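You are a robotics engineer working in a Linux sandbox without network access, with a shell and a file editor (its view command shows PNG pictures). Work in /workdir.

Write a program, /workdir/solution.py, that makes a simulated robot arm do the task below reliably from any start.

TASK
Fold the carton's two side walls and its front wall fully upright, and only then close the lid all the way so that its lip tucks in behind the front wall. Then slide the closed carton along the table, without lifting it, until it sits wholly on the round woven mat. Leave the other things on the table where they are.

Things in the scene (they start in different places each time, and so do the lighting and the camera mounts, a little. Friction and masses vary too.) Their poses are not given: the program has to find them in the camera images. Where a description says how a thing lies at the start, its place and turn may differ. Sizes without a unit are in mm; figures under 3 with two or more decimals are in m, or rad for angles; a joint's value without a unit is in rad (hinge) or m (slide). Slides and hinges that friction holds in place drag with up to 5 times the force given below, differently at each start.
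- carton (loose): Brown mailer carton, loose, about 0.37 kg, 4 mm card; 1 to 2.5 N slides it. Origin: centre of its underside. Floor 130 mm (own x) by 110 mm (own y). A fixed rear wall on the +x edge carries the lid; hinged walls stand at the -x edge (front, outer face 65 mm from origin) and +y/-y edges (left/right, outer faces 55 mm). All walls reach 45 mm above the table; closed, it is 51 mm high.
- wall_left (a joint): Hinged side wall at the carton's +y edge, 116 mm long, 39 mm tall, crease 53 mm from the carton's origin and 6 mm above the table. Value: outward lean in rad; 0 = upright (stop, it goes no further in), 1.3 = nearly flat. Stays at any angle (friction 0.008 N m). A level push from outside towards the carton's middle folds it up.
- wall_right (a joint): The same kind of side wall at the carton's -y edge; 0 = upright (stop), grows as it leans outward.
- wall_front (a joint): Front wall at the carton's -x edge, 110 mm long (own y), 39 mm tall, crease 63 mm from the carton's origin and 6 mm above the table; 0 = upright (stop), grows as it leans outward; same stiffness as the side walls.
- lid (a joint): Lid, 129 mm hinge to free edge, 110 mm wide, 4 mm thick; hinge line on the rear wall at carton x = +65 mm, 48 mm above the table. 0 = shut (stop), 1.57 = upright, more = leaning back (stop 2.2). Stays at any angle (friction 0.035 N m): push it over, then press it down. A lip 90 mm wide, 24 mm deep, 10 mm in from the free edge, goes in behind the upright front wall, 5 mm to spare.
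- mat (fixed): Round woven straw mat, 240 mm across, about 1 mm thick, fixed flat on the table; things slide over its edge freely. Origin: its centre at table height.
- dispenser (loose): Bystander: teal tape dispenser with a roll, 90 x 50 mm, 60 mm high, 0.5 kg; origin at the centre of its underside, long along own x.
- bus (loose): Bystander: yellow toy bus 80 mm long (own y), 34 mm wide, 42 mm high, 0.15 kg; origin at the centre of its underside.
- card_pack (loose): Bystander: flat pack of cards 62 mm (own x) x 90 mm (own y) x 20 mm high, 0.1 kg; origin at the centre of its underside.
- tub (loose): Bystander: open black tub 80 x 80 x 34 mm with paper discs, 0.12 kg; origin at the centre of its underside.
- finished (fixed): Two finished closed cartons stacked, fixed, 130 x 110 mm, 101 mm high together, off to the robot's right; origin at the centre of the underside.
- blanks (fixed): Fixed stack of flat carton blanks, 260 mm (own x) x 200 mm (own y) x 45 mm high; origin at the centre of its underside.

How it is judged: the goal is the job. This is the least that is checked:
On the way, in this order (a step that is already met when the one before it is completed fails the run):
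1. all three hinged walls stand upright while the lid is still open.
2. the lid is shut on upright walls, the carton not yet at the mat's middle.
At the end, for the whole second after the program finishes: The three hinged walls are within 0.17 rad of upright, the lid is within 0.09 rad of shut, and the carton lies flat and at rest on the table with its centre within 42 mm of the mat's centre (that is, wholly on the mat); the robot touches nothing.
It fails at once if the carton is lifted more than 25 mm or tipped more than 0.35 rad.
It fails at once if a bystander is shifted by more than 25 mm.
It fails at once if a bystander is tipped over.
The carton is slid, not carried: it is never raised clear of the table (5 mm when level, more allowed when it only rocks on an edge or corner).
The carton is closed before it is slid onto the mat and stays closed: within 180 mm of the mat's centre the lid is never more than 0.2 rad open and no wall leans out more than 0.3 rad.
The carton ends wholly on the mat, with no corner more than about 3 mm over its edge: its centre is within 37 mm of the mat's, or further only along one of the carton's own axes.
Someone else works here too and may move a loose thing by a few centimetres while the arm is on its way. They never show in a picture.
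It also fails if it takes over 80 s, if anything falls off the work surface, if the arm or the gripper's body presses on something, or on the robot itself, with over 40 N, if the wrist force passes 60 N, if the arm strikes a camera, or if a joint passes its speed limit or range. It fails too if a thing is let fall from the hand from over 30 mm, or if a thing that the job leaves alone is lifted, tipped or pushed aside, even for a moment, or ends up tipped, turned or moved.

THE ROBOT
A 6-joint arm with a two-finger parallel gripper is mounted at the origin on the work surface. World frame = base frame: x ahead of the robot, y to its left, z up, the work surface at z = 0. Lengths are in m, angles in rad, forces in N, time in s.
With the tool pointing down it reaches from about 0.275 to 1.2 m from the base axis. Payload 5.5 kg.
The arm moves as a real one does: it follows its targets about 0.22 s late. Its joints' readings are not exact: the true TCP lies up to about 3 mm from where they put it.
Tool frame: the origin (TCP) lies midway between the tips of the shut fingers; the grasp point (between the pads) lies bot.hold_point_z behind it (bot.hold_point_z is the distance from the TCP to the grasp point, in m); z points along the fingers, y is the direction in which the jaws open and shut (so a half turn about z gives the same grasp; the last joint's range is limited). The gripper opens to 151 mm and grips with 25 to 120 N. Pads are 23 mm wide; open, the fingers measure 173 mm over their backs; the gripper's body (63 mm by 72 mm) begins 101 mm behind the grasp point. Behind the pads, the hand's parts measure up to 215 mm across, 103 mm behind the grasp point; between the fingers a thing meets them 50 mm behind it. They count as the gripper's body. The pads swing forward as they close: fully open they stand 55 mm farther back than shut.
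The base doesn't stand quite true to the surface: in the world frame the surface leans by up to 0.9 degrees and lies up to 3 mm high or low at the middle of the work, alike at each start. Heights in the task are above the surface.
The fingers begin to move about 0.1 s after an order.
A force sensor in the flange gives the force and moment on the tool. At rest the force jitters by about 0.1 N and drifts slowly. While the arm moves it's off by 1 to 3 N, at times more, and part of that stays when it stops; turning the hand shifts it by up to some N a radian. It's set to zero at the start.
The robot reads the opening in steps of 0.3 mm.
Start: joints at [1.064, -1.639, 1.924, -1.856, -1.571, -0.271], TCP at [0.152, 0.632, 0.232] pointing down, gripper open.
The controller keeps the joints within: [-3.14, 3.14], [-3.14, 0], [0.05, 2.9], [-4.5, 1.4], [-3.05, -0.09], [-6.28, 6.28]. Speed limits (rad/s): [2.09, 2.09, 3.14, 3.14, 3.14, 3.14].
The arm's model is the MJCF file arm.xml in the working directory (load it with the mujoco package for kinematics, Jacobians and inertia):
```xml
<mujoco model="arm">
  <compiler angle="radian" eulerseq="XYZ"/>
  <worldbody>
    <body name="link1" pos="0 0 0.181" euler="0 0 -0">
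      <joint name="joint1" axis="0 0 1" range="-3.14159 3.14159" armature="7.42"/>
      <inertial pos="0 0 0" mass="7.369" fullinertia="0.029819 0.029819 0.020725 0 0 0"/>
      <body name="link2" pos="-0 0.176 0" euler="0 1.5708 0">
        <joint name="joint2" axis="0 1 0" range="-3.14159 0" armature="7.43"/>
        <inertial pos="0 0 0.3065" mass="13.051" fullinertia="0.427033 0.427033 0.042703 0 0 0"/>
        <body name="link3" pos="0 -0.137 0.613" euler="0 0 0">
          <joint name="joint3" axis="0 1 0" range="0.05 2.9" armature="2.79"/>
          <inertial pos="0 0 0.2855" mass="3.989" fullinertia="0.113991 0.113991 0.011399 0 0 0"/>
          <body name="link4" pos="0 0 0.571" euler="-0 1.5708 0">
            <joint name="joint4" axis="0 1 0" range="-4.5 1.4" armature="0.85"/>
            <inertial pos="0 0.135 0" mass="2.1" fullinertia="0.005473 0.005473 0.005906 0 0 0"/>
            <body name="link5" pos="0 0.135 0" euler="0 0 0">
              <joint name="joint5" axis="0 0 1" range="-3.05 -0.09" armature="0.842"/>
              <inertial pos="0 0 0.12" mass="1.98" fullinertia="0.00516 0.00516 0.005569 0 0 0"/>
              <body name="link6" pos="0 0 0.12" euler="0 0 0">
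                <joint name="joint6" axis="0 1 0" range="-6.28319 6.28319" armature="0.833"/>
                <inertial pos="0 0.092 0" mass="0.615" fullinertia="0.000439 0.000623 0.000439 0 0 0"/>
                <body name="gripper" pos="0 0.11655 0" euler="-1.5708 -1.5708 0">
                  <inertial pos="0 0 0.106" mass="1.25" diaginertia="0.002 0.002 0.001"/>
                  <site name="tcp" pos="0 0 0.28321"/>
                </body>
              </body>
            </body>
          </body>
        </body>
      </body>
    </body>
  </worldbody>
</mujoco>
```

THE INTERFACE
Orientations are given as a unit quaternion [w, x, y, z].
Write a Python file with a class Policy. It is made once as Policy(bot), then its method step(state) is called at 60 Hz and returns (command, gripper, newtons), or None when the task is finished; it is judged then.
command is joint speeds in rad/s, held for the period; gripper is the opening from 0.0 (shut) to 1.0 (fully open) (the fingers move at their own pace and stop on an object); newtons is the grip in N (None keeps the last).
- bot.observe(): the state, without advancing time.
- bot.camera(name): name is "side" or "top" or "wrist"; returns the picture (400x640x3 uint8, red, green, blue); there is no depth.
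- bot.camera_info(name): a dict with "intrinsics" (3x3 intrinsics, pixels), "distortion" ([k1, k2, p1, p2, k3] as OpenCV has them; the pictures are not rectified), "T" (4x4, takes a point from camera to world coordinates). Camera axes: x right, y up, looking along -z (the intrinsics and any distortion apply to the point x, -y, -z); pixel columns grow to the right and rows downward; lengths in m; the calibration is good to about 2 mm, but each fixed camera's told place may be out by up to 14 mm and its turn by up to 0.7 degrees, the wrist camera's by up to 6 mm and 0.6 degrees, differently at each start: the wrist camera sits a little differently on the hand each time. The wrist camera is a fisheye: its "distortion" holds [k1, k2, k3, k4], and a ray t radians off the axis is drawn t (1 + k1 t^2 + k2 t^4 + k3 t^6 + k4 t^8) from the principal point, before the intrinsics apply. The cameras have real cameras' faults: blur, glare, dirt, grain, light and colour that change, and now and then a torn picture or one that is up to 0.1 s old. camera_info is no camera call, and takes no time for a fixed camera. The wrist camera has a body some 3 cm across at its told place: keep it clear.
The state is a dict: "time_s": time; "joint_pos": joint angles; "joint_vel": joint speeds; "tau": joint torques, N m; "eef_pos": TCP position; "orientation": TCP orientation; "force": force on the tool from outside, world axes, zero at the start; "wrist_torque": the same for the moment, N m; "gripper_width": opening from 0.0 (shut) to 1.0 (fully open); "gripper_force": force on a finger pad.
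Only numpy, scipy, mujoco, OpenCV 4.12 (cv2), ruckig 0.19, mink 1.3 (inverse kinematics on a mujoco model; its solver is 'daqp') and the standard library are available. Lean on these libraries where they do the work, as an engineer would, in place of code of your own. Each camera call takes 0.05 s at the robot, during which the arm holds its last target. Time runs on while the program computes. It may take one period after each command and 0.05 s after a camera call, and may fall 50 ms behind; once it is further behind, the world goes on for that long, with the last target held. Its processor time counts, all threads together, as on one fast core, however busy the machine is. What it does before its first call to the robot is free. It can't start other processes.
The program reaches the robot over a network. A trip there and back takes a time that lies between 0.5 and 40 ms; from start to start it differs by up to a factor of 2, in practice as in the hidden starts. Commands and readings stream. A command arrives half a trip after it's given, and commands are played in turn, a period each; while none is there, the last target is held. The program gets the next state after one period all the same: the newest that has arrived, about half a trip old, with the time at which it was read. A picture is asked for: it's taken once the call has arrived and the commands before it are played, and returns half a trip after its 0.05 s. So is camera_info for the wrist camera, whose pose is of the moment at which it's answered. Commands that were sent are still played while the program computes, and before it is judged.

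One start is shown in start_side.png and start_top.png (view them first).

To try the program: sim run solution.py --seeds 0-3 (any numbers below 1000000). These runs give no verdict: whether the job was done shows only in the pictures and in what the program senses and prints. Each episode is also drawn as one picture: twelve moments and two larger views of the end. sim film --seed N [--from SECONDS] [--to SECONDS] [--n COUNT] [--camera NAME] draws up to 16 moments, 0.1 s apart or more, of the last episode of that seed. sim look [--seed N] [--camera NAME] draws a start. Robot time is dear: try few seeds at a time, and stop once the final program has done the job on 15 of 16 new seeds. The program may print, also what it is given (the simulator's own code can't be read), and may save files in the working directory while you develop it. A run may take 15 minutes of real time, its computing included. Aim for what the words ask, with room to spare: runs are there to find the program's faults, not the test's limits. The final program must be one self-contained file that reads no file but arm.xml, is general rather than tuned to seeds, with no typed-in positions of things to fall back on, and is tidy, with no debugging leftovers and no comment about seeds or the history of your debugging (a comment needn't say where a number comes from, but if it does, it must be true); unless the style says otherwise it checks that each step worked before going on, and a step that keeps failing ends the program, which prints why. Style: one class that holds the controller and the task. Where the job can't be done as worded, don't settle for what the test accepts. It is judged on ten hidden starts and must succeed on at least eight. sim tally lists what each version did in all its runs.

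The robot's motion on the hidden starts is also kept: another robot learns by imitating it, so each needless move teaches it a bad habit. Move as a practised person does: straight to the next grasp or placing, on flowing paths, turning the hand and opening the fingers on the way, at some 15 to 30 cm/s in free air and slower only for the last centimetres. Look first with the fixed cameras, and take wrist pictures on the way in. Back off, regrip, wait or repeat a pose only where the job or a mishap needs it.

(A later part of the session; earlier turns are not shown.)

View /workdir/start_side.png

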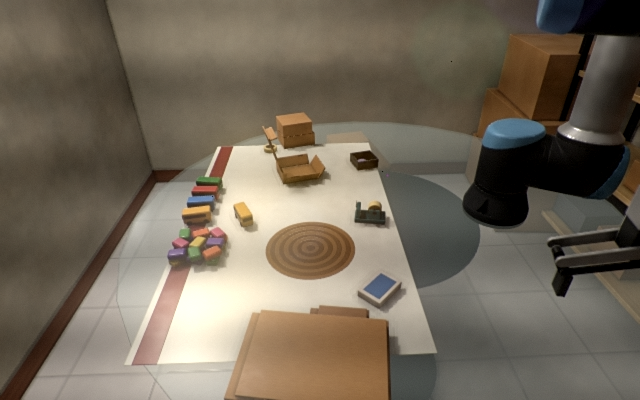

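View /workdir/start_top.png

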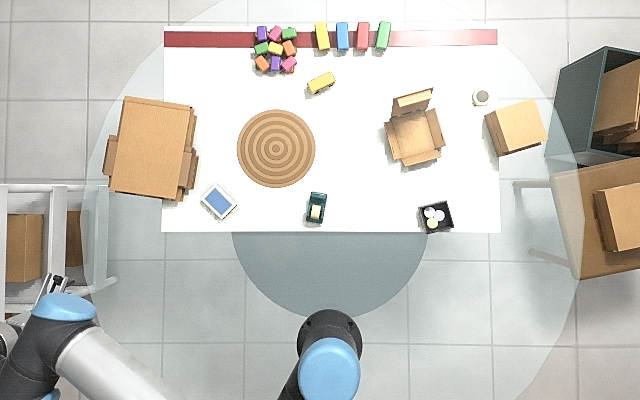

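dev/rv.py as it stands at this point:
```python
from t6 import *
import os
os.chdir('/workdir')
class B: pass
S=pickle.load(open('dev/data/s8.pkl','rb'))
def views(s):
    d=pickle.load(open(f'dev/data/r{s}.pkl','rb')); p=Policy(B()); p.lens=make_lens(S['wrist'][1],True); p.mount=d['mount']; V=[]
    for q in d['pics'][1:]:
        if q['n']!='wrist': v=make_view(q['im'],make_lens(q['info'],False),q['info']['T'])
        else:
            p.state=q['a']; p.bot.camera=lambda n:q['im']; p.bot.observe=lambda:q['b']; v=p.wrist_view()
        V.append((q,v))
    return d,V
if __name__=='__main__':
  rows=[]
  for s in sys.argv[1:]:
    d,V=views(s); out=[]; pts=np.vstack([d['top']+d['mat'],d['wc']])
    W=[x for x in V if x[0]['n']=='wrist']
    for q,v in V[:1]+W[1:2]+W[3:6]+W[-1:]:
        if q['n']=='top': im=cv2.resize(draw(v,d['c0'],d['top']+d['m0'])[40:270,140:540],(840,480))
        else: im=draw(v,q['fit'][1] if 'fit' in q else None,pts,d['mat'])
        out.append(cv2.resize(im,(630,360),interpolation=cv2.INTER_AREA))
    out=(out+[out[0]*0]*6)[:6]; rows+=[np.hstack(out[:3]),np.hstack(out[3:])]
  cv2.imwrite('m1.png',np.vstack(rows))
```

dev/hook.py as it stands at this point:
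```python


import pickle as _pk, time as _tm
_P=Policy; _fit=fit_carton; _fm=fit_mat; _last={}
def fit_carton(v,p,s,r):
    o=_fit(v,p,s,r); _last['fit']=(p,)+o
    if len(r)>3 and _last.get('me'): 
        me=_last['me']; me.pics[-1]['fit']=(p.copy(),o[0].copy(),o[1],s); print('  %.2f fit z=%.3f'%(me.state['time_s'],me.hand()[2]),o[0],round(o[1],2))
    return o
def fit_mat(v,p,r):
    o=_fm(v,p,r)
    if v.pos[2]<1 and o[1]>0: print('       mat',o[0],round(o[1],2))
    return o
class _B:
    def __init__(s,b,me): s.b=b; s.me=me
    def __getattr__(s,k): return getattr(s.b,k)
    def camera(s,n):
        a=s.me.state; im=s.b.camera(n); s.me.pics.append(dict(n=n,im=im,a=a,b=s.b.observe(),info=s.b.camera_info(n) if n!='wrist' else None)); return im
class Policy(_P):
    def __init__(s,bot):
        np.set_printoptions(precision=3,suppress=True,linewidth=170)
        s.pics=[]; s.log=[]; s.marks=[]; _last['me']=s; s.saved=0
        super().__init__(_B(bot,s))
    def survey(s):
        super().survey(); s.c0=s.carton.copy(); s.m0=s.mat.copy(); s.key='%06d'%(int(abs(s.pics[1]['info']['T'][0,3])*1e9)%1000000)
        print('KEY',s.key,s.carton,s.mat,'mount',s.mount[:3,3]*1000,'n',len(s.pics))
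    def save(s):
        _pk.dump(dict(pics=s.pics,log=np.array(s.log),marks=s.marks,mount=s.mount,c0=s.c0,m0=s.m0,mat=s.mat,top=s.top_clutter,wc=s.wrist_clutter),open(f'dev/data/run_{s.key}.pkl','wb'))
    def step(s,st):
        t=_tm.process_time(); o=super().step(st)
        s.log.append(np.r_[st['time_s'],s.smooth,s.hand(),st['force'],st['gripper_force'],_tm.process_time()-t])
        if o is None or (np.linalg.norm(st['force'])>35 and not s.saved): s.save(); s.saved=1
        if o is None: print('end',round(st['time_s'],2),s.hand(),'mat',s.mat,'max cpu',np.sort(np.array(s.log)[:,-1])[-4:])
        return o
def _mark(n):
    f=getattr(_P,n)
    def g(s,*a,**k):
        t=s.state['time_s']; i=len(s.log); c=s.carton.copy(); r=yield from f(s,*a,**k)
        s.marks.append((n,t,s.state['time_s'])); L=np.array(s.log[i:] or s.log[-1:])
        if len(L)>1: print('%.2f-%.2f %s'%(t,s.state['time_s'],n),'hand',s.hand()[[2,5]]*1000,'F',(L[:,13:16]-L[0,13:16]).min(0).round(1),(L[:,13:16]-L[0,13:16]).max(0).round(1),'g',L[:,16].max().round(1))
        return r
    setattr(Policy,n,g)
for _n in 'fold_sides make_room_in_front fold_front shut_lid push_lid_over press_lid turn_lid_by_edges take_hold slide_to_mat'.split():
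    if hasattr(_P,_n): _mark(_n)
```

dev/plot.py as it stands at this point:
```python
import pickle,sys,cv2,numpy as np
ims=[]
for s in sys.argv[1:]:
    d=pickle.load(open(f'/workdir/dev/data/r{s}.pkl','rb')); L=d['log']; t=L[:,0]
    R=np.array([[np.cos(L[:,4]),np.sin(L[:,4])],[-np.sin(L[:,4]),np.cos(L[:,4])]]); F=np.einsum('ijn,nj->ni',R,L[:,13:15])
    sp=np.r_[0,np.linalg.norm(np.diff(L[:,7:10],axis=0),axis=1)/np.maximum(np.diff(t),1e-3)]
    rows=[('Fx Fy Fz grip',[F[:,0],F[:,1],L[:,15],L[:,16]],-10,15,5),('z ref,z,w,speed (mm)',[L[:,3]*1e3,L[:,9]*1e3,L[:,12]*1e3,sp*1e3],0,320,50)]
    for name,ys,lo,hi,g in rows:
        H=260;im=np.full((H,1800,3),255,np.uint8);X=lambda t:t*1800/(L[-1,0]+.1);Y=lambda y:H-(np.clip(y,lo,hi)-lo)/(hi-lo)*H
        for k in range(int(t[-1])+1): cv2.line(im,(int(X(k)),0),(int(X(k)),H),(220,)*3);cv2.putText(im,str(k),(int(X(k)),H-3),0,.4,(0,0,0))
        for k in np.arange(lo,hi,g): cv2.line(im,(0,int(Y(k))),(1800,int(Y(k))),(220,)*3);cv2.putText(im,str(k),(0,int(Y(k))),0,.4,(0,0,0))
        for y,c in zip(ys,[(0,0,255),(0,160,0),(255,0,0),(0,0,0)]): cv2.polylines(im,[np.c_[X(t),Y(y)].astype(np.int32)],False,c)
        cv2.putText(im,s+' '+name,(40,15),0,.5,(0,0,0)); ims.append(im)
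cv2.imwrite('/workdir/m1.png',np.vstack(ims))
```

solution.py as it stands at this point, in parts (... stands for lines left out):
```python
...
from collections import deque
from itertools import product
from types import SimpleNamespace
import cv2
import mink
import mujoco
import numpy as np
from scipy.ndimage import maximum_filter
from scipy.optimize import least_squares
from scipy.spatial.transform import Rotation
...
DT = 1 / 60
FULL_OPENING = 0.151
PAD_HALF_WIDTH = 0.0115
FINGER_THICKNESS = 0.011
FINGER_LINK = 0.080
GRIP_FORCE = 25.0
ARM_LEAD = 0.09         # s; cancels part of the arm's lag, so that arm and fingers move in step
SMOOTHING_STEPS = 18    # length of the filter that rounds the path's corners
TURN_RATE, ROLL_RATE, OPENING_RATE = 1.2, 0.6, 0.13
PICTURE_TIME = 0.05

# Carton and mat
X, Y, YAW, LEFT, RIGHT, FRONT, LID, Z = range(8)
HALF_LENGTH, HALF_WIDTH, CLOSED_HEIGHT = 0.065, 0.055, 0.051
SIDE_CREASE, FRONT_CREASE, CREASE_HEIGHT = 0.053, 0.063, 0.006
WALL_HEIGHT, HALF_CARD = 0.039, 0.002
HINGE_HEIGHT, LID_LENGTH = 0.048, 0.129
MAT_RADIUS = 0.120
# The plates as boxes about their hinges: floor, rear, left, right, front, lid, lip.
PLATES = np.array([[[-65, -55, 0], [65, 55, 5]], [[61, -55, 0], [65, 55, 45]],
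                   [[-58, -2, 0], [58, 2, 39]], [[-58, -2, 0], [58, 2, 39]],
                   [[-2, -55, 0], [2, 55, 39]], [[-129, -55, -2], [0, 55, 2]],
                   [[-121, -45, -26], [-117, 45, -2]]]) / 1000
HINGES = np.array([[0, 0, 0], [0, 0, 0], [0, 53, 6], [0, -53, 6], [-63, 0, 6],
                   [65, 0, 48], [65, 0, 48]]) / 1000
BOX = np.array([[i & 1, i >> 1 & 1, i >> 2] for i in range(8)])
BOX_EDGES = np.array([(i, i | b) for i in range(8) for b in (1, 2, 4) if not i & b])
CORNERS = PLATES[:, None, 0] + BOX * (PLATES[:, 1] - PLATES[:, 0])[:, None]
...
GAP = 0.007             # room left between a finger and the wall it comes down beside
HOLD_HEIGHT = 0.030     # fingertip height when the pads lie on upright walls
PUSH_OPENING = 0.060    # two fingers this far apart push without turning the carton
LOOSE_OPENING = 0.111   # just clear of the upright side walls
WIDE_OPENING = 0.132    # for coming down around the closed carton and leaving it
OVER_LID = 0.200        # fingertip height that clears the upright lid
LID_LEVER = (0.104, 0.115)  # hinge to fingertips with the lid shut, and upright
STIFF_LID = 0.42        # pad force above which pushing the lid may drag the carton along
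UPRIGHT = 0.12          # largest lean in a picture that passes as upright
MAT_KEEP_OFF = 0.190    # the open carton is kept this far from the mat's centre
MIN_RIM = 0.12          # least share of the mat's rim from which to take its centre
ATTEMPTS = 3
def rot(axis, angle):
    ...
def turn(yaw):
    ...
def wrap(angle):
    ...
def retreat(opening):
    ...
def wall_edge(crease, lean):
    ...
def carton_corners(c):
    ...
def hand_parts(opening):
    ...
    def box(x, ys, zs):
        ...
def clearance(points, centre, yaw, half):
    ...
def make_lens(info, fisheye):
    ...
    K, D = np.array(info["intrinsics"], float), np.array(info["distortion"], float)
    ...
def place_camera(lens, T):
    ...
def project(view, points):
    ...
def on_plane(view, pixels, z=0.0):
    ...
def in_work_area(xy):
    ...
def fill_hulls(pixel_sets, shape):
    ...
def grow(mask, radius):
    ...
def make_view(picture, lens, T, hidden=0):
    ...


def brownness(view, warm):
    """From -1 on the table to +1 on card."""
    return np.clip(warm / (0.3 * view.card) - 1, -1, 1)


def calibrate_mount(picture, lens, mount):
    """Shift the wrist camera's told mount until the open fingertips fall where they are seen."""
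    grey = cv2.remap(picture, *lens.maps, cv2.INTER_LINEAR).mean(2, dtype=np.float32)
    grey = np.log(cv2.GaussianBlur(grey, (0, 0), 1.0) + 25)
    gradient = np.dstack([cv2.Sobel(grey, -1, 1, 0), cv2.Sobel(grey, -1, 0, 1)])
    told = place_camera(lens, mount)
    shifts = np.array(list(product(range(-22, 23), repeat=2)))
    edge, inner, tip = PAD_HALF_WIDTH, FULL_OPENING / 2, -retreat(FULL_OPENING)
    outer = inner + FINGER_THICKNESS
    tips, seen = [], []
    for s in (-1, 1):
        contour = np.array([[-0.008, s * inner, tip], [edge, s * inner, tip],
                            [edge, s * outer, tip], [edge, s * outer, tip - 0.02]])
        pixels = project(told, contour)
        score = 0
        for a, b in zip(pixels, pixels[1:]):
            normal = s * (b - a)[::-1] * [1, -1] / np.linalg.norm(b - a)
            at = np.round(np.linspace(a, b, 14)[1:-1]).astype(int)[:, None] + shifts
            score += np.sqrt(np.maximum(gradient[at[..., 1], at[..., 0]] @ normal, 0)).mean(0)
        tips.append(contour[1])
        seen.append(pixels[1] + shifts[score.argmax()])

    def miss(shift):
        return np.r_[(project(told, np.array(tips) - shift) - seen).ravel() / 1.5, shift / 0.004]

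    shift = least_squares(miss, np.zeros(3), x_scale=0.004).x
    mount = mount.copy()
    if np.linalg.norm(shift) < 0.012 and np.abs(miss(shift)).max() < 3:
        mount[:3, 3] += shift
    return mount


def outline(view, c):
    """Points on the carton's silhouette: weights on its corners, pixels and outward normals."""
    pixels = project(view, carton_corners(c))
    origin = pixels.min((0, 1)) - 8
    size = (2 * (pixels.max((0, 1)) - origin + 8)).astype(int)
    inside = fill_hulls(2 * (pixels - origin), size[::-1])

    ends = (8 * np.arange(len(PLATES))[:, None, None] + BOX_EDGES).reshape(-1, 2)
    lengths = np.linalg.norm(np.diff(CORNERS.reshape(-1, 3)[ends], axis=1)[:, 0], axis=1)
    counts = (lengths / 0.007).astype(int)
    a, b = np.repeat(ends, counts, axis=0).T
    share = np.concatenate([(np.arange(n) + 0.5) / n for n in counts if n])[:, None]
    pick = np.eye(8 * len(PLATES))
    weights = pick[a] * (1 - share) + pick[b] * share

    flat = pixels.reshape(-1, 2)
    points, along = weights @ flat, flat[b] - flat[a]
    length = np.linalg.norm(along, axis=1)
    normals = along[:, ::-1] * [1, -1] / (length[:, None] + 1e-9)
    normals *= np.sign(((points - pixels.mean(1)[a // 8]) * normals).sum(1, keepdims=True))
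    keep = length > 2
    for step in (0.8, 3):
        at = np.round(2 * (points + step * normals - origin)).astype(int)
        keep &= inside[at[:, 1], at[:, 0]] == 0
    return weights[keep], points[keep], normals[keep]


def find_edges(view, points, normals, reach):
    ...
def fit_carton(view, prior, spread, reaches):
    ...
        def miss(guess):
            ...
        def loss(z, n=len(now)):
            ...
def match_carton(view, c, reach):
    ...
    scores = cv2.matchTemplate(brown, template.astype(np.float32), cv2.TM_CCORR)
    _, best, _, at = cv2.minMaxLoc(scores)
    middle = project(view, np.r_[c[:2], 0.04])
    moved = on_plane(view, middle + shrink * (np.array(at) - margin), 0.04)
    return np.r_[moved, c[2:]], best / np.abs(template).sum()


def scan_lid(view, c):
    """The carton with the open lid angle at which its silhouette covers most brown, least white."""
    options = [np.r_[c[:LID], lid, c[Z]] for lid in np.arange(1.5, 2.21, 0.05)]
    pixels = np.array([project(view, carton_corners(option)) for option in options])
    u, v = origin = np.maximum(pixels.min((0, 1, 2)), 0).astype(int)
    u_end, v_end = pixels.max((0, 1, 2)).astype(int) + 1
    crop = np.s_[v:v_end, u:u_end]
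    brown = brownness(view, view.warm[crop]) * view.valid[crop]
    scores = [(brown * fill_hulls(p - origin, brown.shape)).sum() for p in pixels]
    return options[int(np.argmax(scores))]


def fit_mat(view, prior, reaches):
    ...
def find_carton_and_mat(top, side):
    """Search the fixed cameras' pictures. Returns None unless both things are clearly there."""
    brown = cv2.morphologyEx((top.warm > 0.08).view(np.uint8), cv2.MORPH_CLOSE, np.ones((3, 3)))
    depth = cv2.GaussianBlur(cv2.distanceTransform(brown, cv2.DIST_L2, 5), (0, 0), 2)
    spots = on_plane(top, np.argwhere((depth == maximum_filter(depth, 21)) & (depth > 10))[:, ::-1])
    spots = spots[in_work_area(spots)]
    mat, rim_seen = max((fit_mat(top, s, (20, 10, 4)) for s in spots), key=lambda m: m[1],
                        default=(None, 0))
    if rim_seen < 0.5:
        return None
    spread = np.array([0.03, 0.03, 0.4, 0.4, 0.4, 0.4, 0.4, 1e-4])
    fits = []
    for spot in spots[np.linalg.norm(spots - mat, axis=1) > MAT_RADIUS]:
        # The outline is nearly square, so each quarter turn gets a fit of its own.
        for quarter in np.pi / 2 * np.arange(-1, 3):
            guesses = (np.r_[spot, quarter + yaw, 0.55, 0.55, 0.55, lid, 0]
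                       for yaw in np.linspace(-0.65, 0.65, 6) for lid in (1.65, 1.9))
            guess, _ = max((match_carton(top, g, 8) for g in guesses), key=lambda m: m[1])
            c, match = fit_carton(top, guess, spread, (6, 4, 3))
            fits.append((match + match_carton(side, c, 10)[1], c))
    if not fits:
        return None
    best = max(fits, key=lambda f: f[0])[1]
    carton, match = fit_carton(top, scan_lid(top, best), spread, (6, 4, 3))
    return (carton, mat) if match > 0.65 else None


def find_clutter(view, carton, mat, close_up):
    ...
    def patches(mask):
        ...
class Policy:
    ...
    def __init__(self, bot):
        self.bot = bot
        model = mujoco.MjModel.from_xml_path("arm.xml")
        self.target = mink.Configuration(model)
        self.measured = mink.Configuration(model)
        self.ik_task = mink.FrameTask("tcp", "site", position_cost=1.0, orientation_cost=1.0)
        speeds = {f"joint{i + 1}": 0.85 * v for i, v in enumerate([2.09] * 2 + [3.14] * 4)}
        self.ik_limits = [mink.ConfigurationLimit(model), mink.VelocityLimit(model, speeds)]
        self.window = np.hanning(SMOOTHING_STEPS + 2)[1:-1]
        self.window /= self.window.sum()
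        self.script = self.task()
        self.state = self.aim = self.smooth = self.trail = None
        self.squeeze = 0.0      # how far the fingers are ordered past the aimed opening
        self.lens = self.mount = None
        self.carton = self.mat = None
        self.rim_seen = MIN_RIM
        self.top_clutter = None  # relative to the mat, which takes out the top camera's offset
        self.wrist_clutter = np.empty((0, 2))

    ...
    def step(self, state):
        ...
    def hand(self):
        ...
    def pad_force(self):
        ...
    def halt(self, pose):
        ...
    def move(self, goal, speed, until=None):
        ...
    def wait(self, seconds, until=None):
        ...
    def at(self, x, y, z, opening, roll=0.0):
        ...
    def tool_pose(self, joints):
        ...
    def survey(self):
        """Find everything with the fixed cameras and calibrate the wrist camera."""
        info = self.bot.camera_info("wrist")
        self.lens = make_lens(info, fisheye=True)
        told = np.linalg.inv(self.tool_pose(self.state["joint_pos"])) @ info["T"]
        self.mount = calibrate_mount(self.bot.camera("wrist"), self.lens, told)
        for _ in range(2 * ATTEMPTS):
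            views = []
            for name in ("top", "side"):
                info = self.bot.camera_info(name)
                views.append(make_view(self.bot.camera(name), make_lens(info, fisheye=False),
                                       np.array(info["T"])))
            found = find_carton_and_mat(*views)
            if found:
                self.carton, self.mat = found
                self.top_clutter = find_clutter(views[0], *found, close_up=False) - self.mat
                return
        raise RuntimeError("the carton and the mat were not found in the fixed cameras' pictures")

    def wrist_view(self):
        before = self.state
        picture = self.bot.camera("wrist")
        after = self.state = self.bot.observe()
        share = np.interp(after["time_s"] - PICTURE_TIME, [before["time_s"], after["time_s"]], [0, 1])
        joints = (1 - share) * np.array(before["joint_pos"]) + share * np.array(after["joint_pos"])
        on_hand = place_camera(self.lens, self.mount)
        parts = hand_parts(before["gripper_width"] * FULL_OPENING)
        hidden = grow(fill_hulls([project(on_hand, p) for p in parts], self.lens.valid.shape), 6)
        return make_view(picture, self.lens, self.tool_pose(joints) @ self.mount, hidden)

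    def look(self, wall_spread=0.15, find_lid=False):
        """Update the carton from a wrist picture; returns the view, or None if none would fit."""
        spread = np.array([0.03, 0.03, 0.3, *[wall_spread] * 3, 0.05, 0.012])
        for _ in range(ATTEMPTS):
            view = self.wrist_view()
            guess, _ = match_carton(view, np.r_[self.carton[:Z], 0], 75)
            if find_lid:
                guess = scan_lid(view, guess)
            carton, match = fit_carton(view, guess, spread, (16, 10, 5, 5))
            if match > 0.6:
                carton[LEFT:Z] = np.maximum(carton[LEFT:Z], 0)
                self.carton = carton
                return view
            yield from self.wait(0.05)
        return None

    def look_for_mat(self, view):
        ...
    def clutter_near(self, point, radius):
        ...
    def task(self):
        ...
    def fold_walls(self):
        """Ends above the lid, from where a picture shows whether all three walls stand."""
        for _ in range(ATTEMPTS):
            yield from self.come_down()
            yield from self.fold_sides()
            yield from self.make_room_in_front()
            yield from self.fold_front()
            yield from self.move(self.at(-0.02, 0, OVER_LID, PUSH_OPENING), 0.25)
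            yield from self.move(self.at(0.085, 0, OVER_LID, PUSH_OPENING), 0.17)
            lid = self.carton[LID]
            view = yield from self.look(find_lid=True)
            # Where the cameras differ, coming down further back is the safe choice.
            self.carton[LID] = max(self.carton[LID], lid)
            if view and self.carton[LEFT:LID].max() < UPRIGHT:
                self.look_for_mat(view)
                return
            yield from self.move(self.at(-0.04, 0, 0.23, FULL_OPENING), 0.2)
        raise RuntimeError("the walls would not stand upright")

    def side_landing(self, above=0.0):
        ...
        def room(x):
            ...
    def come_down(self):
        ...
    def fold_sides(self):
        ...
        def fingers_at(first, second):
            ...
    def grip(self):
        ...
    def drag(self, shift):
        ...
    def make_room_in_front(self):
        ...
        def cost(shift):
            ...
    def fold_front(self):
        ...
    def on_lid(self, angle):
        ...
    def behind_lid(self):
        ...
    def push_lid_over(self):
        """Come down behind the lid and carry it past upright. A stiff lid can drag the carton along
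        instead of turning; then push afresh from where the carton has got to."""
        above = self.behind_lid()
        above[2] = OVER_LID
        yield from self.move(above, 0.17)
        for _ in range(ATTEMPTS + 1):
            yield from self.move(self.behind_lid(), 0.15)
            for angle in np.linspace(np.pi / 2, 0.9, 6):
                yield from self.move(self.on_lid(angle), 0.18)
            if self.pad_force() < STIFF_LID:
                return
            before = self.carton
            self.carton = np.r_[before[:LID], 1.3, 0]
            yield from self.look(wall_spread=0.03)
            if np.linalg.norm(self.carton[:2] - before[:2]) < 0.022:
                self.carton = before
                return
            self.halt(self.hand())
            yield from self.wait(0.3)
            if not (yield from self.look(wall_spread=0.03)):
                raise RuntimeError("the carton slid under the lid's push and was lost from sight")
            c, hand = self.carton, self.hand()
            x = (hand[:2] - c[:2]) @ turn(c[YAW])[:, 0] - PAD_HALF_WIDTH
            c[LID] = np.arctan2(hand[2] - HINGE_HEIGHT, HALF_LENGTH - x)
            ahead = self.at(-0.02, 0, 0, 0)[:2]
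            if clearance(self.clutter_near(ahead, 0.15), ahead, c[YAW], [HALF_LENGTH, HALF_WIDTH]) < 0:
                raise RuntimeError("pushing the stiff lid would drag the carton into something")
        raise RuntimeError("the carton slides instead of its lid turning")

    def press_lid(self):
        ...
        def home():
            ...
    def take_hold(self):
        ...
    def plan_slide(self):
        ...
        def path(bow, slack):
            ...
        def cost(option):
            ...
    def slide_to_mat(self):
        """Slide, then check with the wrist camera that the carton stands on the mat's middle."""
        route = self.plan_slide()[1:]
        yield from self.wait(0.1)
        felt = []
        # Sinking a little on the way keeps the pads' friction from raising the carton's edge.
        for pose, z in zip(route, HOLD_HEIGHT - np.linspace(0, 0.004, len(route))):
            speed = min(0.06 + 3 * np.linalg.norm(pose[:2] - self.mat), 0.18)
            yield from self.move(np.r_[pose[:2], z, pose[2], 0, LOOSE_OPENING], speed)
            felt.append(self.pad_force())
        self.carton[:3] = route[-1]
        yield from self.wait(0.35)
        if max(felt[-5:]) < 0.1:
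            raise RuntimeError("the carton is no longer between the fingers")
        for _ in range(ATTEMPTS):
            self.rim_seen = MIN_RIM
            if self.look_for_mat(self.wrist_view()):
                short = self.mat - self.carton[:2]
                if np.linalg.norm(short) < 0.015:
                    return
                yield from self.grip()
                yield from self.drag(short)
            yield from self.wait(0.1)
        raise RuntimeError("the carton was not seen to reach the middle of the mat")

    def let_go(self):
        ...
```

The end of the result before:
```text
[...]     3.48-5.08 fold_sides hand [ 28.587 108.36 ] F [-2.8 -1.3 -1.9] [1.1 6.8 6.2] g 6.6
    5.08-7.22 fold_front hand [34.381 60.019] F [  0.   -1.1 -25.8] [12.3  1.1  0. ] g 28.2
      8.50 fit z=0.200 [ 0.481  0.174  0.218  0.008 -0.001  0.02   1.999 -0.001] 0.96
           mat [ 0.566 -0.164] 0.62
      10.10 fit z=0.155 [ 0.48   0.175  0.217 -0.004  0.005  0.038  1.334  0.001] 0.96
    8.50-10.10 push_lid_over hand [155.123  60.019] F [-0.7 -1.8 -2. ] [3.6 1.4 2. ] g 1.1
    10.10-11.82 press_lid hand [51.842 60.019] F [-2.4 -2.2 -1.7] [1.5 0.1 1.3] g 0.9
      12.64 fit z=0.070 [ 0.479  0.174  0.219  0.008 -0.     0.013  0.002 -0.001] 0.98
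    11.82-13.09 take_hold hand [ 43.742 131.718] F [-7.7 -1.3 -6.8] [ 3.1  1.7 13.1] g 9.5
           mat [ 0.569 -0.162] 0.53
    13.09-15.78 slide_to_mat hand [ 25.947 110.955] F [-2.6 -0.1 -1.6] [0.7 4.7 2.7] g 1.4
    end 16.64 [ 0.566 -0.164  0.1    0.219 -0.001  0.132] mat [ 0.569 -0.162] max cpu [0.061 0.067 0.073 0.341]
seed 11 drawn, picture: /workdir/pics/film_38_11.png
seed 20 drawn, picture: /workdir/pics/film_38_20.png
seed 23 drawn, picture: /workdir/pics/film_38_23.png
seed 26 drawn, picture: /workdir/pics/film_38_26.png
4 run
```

```bash
cd /workdir; python - <<'E'
t=open('solution.py').read()
def rep(a,b):
    global t
    assert t.count(a)==1,(t.count(a),a); t=t.replace(a,b)
def between(a,b,new):
    global t
    i=t.index(a); j=t.index(b,i) if b else len(t); t=t[:i]+new+t[j:]
between("def calibrate_mount","def outline",'''def finger_contour(side):
    """The silhouette of a fully open fingertip in the tool frame; point 1 is the pad's corner."""
    edge, tip = PAD_HALF_WIDTH, -retreat(FULL_OPENING)
    inner, outer = side * FULL_OPENING / 2, side * (FULL_OPENING / 2 + FINGER_THICKNESS)
    return np.array([[-0.008, inner, tip], [edge, inner, tip], [edge, outer, tip],
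                     [edge, outer, tip - 0.02]])


def finger_votes(picture, lens, told_mount):
    """For each finger, how well each of FINGER_SHIFTS puts its contour on a dark-to-light edge."""
    grey = cv2.cvtColor(cv2.remap(picture, *lens.maps, cv2.INTER_LINEAR), cv2.COLOR_RGB2GRAY)
    grey = cv2.log(cv2.GaussianBlur(grey.astype(np.float32), (0, 0), 1.0) + 25)
    gradient = cv2.merge([cv2.Sobel(grey, -1, 1, 0), cv2.Sobel(grey, -1, 0, 1)])
    votes = np.zeros((2, len(FINGER_SHIFTS)))
    for row, side in zip(votes, (-1, 1)):
        pixels = project(place_camera(lens, told_mount), finger_contour(side))
        for a, b in zip(pixels, pixels[1:]):
            normal = side * (b - a)[::-1] * [1, -1] / np.linalg.norm(b - a)
            at = np.round(np.linspace(a, b, 12)[1:-1]).astype(int)[:, None] + FINGER_SHIFTS
            row += np.sqrt(np.maximum(gradient[at[..., 1], at[..., 0]] @ normal, 0)).mean(0)
    return votes


def calibrate_mount(votes, lens, told_mount):
    """Shift the wrist camera's told mount until the fingertips fall where they are seen."""
    told = place_camera(lens, told_mount)
    tips = np.array([finger_contour(side)[1] for side in (-1, 1)])
    seen = project(told, tips) + FINGER_SHIFTS[votes.argmax(1)]

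    def miss(shift):
        return np.r_[(project(told, tips - shift) - seen).ravel() / 1.5, shift / 0.004]

    shift = least_squares(miss, np.zeros(3), x_scale=0.004).x
    mount = told_mount.copy()
    if np.linalg.norm(shift) < 0.012 and np.abs(miss(shift)).max() < 3:
        mount[:3, 3] += shift
    return mount


''')
rep("PICTURE_TIME = 0.05\n","PICTURE_TIME = 0.05\nFINGER_SHIFTS = np.array(list(product(range(-20, 21), repeat=2)))   # pixels\n")
rep("""        told = np.linalg.inv(self.tool_pose(self.state["joint_pos"])) @ info["T"]
        self.mount = calibrate_mount(self.bot.camera("wrist"), self.lens, told)
""","""        self.told_mount = np.linalg.inv(self.tool_pose(self.state["joint_pos"])) @ info["T"]
        self.votes = finger_votes(self.bot.camera("wrist"), self.lens, self.told_mount)
""")
rep("and calibrate the wrist camera.","and take a first picture of the fingertips.")
rep("self.lens = self.mount = None","self.lens = self.told_mount = self.votes = self.mount = None")
rep("""        on_hand = place_camera(self.lens, self.mount)
""","""        if self.mount is None:
            # Seen before a second background, the fingertips stand out from whatever lies behind.
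            votes = self.votes + finger_votes(picture, self.lens, self.told_mount)
            self.mount = calibrate_mount(votes, self.lens, self.told_mount)
        on_hand = place_camera(self.lens, self.mount)
""")
open('solution.py','w').write(t)
t=open('dev/hook.py').read()
rep(",'mount',s.mount[:3,3]*1000",""); rep("'mat',s.mat,'max","'mat',s.mat,'mount',(s.mount-s.told_mount)[:3,3]*1000,'max")
open('dev/hook.py','w').write(t)
E
cd dev; cat > t12.py <<'E'
from rv import *
lens=make_lens(S['wrist'][1],True); told=np.linalg.inv(Policy(B()).tool_pose(S['st']['joint_pos']))@S['wrist'][1]['T']
for s in (8,9,11,13,15,18,20,21,23,25,26,28):
    W=[q['im'] for q in pickle.load(open(f'dev/data/r{s}.pkl','rb'))['pics'] if q['n']=='wrist'][:3]
    t=time.time(); v=[finger_votes(w,lens,told) for w in W]; t=(time.time()-t)/3
    print(s,*[((calibrate_mount(x,lens,told)-told)[:3,3]*1000).round(1) for x in (v[0],v[1],v[2],v[0]+v[1])],round(t,3))
E
python t12.py; cd ..
python - <<'E'
t=open('solution.py').read()
for a,b in [("if view and self.carton[LEFT:LID].max() < UPRIGHT:","if view and _ > 0 and self.carton[LEFT:LID].max() < UPRIGHT:"),
 ("if self.pad_force() < STIFF_LID:","if _ > 0 and self.pad_force() < STIFF_LID:"),("before[:2]) < 0.022:","before[:2]) < 0.022 * _:"),
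 ("        route = self.plan_slide()[1:]","        self.mat = self.mat + [0.02, 0.015]; route = self.plan_slide()[1:]")]:
    assert a in t; t=t.replace(a,b)
open('dev/forced.py','w').write(t+open('dev/hook.py').read())
E
sim run dev/forced.py --seeds 23
```

```text
8 [2.2 1.3 1.8] [2.2 1.3 1.8] [2.2 1.3 1.8] [2.2 1.3 1.8] 0.013
9 [ 0.4 -3.2  1.7] [ 0.4 -3.4  2.2] [ 0.4 -3.4  2.2] [ 0.4 -3.4  2.2] 0.011
11 [ 5.6 -3.  -0.2] [ 6.4 -3.   0.1] [ 6.8 -3.   0.3] [ 6. -3. -0.] 0.012
13 [ 0.6 -4.3  3.3] [ 0.4 -4.   3.7] [ 0.4 -4.3  3.2] [ 0.6 -4.3  3.3] 0.012
15 [-0.2  4.8  4.6] [-0.2  4.8  4.6] [-0.2  4.6  4.1] [-0.2  4.8  4.6] 0.014
18 [ 3.6 -1.9  4.9] [ 4.  -1.7  4.5] [ 4.  -1.7  4.5] [ 4.  -1.7  4.5] 0.014
20 [ 0.6 -0.9  3.3] [ 1.4 -0.9  3.6] [ 0.6 -0.9  3.3] [ 0.6 -0.9  3.3] 0.014
21 [-1.4 -1.5  2.1] [-1.4 -1.5  2.1] [-1.4 -1.5  2.1] [-1.4 -1.5  2.1] 0.015
23 [ 7.2  3.6 -5. ] [ 2.2 -1.7  5.9] [ 2.2 -1.7  5.9] [ 2.2 -1.7  5.9] 0.012
25 [3.6 3.  2.3] [3.  3.2 1.6] [3.  3.2 1.6] [3.  3.2 1.6] 0.016
26 [5.5 0.6 2.5] [6.3 0.6 2.7] [6.5 0.6 2.8] [6.1 0.6 2.7] 0.013
28 [-2.3  1.5 -1.3] [-1.8  1.5 -1.2] [-3.5  1.3 -1.2] [-1.8  1.5 -1.2] 0.01
seed 23: ran (26.95 s, 0.18 s of it while the program computed)
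  peaks (forces smoothed over 0.04 s; joint_speed as a share of its limit): {'wrist_N': 15.98, 'joint_speed': 0.55}; upsets: ['carton was moved 27 mm at 1.5 s']
  printed:
    KEY 445351 [ 0.474  0.28  -0.087  0.557  0.459  0.522  1.626  0.   ] [ 0.557 -0.15 ] n 3
      2.23 fit z=0.210 [ 0.495  0.305 -0.089  0.506  0.453  0.477  1.635 -0.006] 0.93
           mat [ 0.555 -0.141] 0.22
      2.82 fit z=0.148 [ 0.494  0.305 -0.093  0.51   0.469  0.481  1.636 -0.004] 0.93
      3.25 fit z=0.105 [ 0.493  0.306 -0.091  0.488  0.421  0.465  1.635 -0.002] 0.85
    3.25-4.90 fold_sides hand [ 28.576 108.36 ] F [-1.7 -6.9 -3.6] [1.  1.2 5.3] g 6.2
    4.90-7.05 fold_front hand [34.353 60.019] F [  0.   -1.  -26.3] [11.7  5.4  0. ] g 28.5
      8.34 fit z=0.200 [ 0.498  0.308 -0.099  0.007  0.037 -0.046  1.653 -0.005] 0.94
      9.43 fit z=0.213 [ 0.499  0.306 -0.102  0.014  0.02   0.023  1.673 -0.01 ] 0.95
           mat [ 0.553 -0.142] 0.21
      9.89 fit z=0.155 [ 0.499  0.306 -0.1   -0.003 -0.034  0.022  1.674 -0.007] 0.91
      10.33 fit z=0.107 [ 0.498  0.306 -0.098  0.006 -0.054  0.012  1.676 -0.006] 0.91
    10.33-12.23 fold_sides hand [ 28.607 108.36 ] F [-2.5 -4.6 -2.9] [0.4 1.4 5.1] g 6.4
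    12.23-14.05 fold_front hand [34.35  60.019] F [  0.   -0.2 -26.2] [12.6  4.6  0. ] g 28.5
      15.33 fit z=0.200 [ 0.5    0.308 -0.107  0.029  0.067 -0.097  1.677 -0.012] 0.96
           mat [ 0.554 -0.14 ] 0.47
      16.37 fit z=0.155 [ 0.501  0.307 -0.106  0.023  0.039  0.02   1.326 -0.008] 0.92
      16.73 fit z=0.154 [ 0.476  0.31  -0.106  0.036  0.044  0.02   1.314 -0.012] 0.51
      16.82 fit z=0.155 [ 0.475  0.31  -0.106  0.037  0.047  0.02   1.319 -0.012] 0.52
      16.93 fit z=0.155 [ 0.474  0.31  -0.107  0.036  0.048  0.02   1.327 -0.012] 0.62
    15.33-17.62 push_lid_over hand [157.612  60.019] F [-6.4 -1.7 -3.1] [4.2 1.5 2.4] g 0.3
    17.62-19.38 press_lid hand [51.622 60.019] F [-2.  -1.1 -3.2] [0.5 1.3 2.4] g 1.9
      20.20 fit z=0.070 [ 0.502  0.306 -0.102  0.043  0.046  0.009  0.013 -0.001] 1.0
    19.38-20.73 take_hold hand [ 41.292 131.718] F [-5.5 -2.  -7.2] [2.9 1.1 9.4] g 7.9
           mat [ 0.56 -0.14] 0.42
           mat [ 0.56 -0.14] 0.48
    20.73-24.78 slide_to_mat hand [ 25.231 109.008] F [-4.3 -0.6 -0.6] [ 2.8  4.5 13.5] g 32.8
    end 25.65 [ 0.56  -0.14   0.1    0.165 -0.001  0.132] mat [ 0.56 -0.14] mount [ 2.178 -1.708  5.881] max cpu [0.068 0.072 0.074 0.294]
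seed 23 drawn, picture: /workdir/pics/film_39_23.png
1 run
```

```bash
cd /workdir; mv dev/data/run_445351.pkl dev/data/r923.pkl; python - <<'E'
t=open('solution.py').read()
def rep(a,b):
    global t
    assert t.count(a)==1,(t.count(a),a); t=t.replace(a,b)
def between(a,b,new):
    global t
    i=t.index(a); j=t.index(b,i) if b else len(t); t=t[:i]+new+t[j:]
rep('''def scan_lid(view, c):
    """The carton with the open lid angle at which its silhouette covers most brown, least white."""
    options = [np.r_[c[:LID], lid, c[Z]] for lid in np.arange(1.5, 2.21, 0.05)]
''','''def scan_lid(view, c, lids):
    """The carton with that lid angle at which its silhouette covers most brown and least white."""
    options = [np.r_[c[:LID], lid, c[Z]] for lid in lids]
''')
rep("scan_lid(top, best)","scan_lid(top, best, OPEN_LIDS)")
rep("MAT_RADIUS = 0.120\n","MAT_RADIUS = 0.120\nOPEN_LIDS = np.arange(1.5, 2.21, 0.05)      # lid angles to try before the lid is pushed\nPUSHED_LIDS = np.arange(0.9, 2.11, 0.08)    # and while it is\n")
rep("wall_spread=0.15, find_lid=False","wall_spread=0.15, lids=None")
between("            guess, _ = match_carton(view, np.r_[self.carton[:Z], 0], 75)","            carton, match = fit","""            tries = [match_carton(view, np.r_[self.carton[:LID], lid, 0], 75)
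                     for lid in (self.carton[[LID]] if lids is None else lids[1::4])]
            guess, _ = max(tries, key=lambda m: m[1])
            if lids is not None:
                guess = scan_lid(view, guess, lids)
""")
rep("self.look(find_lid=True)","self.look(lids=OPEN_LIDS)")
between("            self.carton = np.r_[before[:LID], 1.3, 0]","            ahead = self.at","""            yield from self.look(wall_spread=0.03, lids=PUSHED_LIDS)
            if np.linalg.norm(self.carton[:2] - before[:2]) < 0.022:
                self.carton = before
                return
            self.halt(self.hand())
            yield from self.wait(0.3)
            if not (yield from self.look(wall_spread=0.03, lids=PUSHED_LIDS)):
                raise RuntimeError("the carton slid under the lid's push and was lost from sight")
""")
rep("""            if clearance(self.clutter_near(ahead, 0.15), ahead, c[YAW], [HALF_LENGTH, HALF_WIDTH]) < 0:
""","""            if clearance(self.clutter_near(ahead, 0.15), ahead, self.carton[YAW],
                         [HALF_LENGTH, HALF_WIDTH]) < 0:
""")
open('solution.py','w').write(t)
E
cd dev; cat > t13.py <<'E'
from rv import *
for s in sys.argv[1:]:
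    d,V=views(s); W=[x for x in V if 'fit' in x[0]]
    for q,v in W:
        z=q['a']['eef_pos'][2]; w=q['a']['gripper_width']
        if w>.5: continue
        p=Policy(B()); p.wrist_view=lambda:v; p.carton=q['fit'][1].copy(); p.carton[:2]+=[.02,0]; p.carton[3:6]=0
        t=time.time(); g=p.look(*((.15,OPEN_LIDS) if z>.18 else (.03,PUSHED_LIDS)))
        n=len(list(g)); print(s,round(z,2),n,q['fit'][1][[0,1,6]],p.carton,round(time.time()-t,3))
E
python t13.py 923 8 18 21 25 11 26 20 28
```

```text
923 0.19 0 [0.498 0.308 1.653] [ 0.498  0.308 -0.099  0.     0.032  0.     1.629  0.   ] 0.035
923 0.19 0 [0.5   0.308 1.677] [ 0.501  0.309 -0.106  0.     0.034  0.     1.624 -0.001] 0.03
923 0.15 0 [0.501 0.307 1.326] [ 0.501  0.307 -0.105  0.014  0.     0.012  1.317 -0.003] 0.031
923 0.15 0 [0.476 0.31  1.314] [ 0.503  0.306 -0.103  0.01   0.     0.01   1.086 -0.002] 0.024
923 0.15 0 [0.475 0.31  1.319] [ 0.503  0.306 -0.102  0.008  0.     0.016  1.084 -0.001] 0.025
923 0.15 0 [0.474 0.31  1.327] [ 0.502  0.306 -0.105  0.009  0.     0.016  1.085 -0.001] 0.026
8 0.19 0 [0.501 0.205 1.691] [0.501 0.205 0.233 0.016 0.    0.    1.662 0.002] 0.026
8 0.15 0 [0.498 0.204 1.354] [ 0.498  0.204  0.227  0.025  0.     0.01   1.348 -0.001] 0.027
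18 0.19 0 [ 0.536 -0.09   1.946] [ 0.537 -0.091 -0.502  0.044  0.     0.     1.956 -0.002] 0.028
18 0.15 0 [ 0.534 -0.089  1.347] [ 0.534 -0.089 -0.519  0.027  0.001  0.007  1.346 -0.001] 0.027
21 0.19 0 [0.601 0.125 2.063] [ 0.606  0.123 -0.72   0.     0.031  0.06   1.984 -0.001] 0.027
21 0.15 0 [0.601 0.125 1.312] [ 0.6    0.126 -0.72   0.015  0.005  0.017  1.325 -0.004] 0.027
25 0.19 0 [0.538 0.028 1.821] [ 0.538  0.028 -0.049  0.02   0.059  0.     1.813 -0.007] 0.027
25 0.15 0 [0.54  0.028 1.306] [ 0.539  0.028 -0.042  0.013  0.013  0.019  1.309 -0.002] 0.027
11 0.19 0 [0.463 0.262 1.855] [ 0.462  0.262 -0.343  0.028  0.     0.     1.858  0.   ] 0.027
11 0.15 0 [0.46  0.262 1.331] [ 0.46   0.263 -0.351  0.027  0.     0.009  1.337 -0.002] 0.025
26 0.19 0 [0.481 0.174 1.999] [0.479 0.174 0.218 0.002 0.    0.    2.009 0.   ] 0.025
26 0.15 0 [0.48  0.175 1.334] [ 0.479  0.174  0.217  0.     0.008  0.012  1.345 -0.   ] 0.026
20 0.19 0 [ 0.452 -0.14   1.696] [ 0.452 -0.14  -0.08   0.022  0.     0.     1.694 -0.002] 0.026
28 0.19 0 [0.512 0.278 1.934] [ 0.512  0.277  0.007  0.     0.054  0.     1.9   -0.004] 0.023
```

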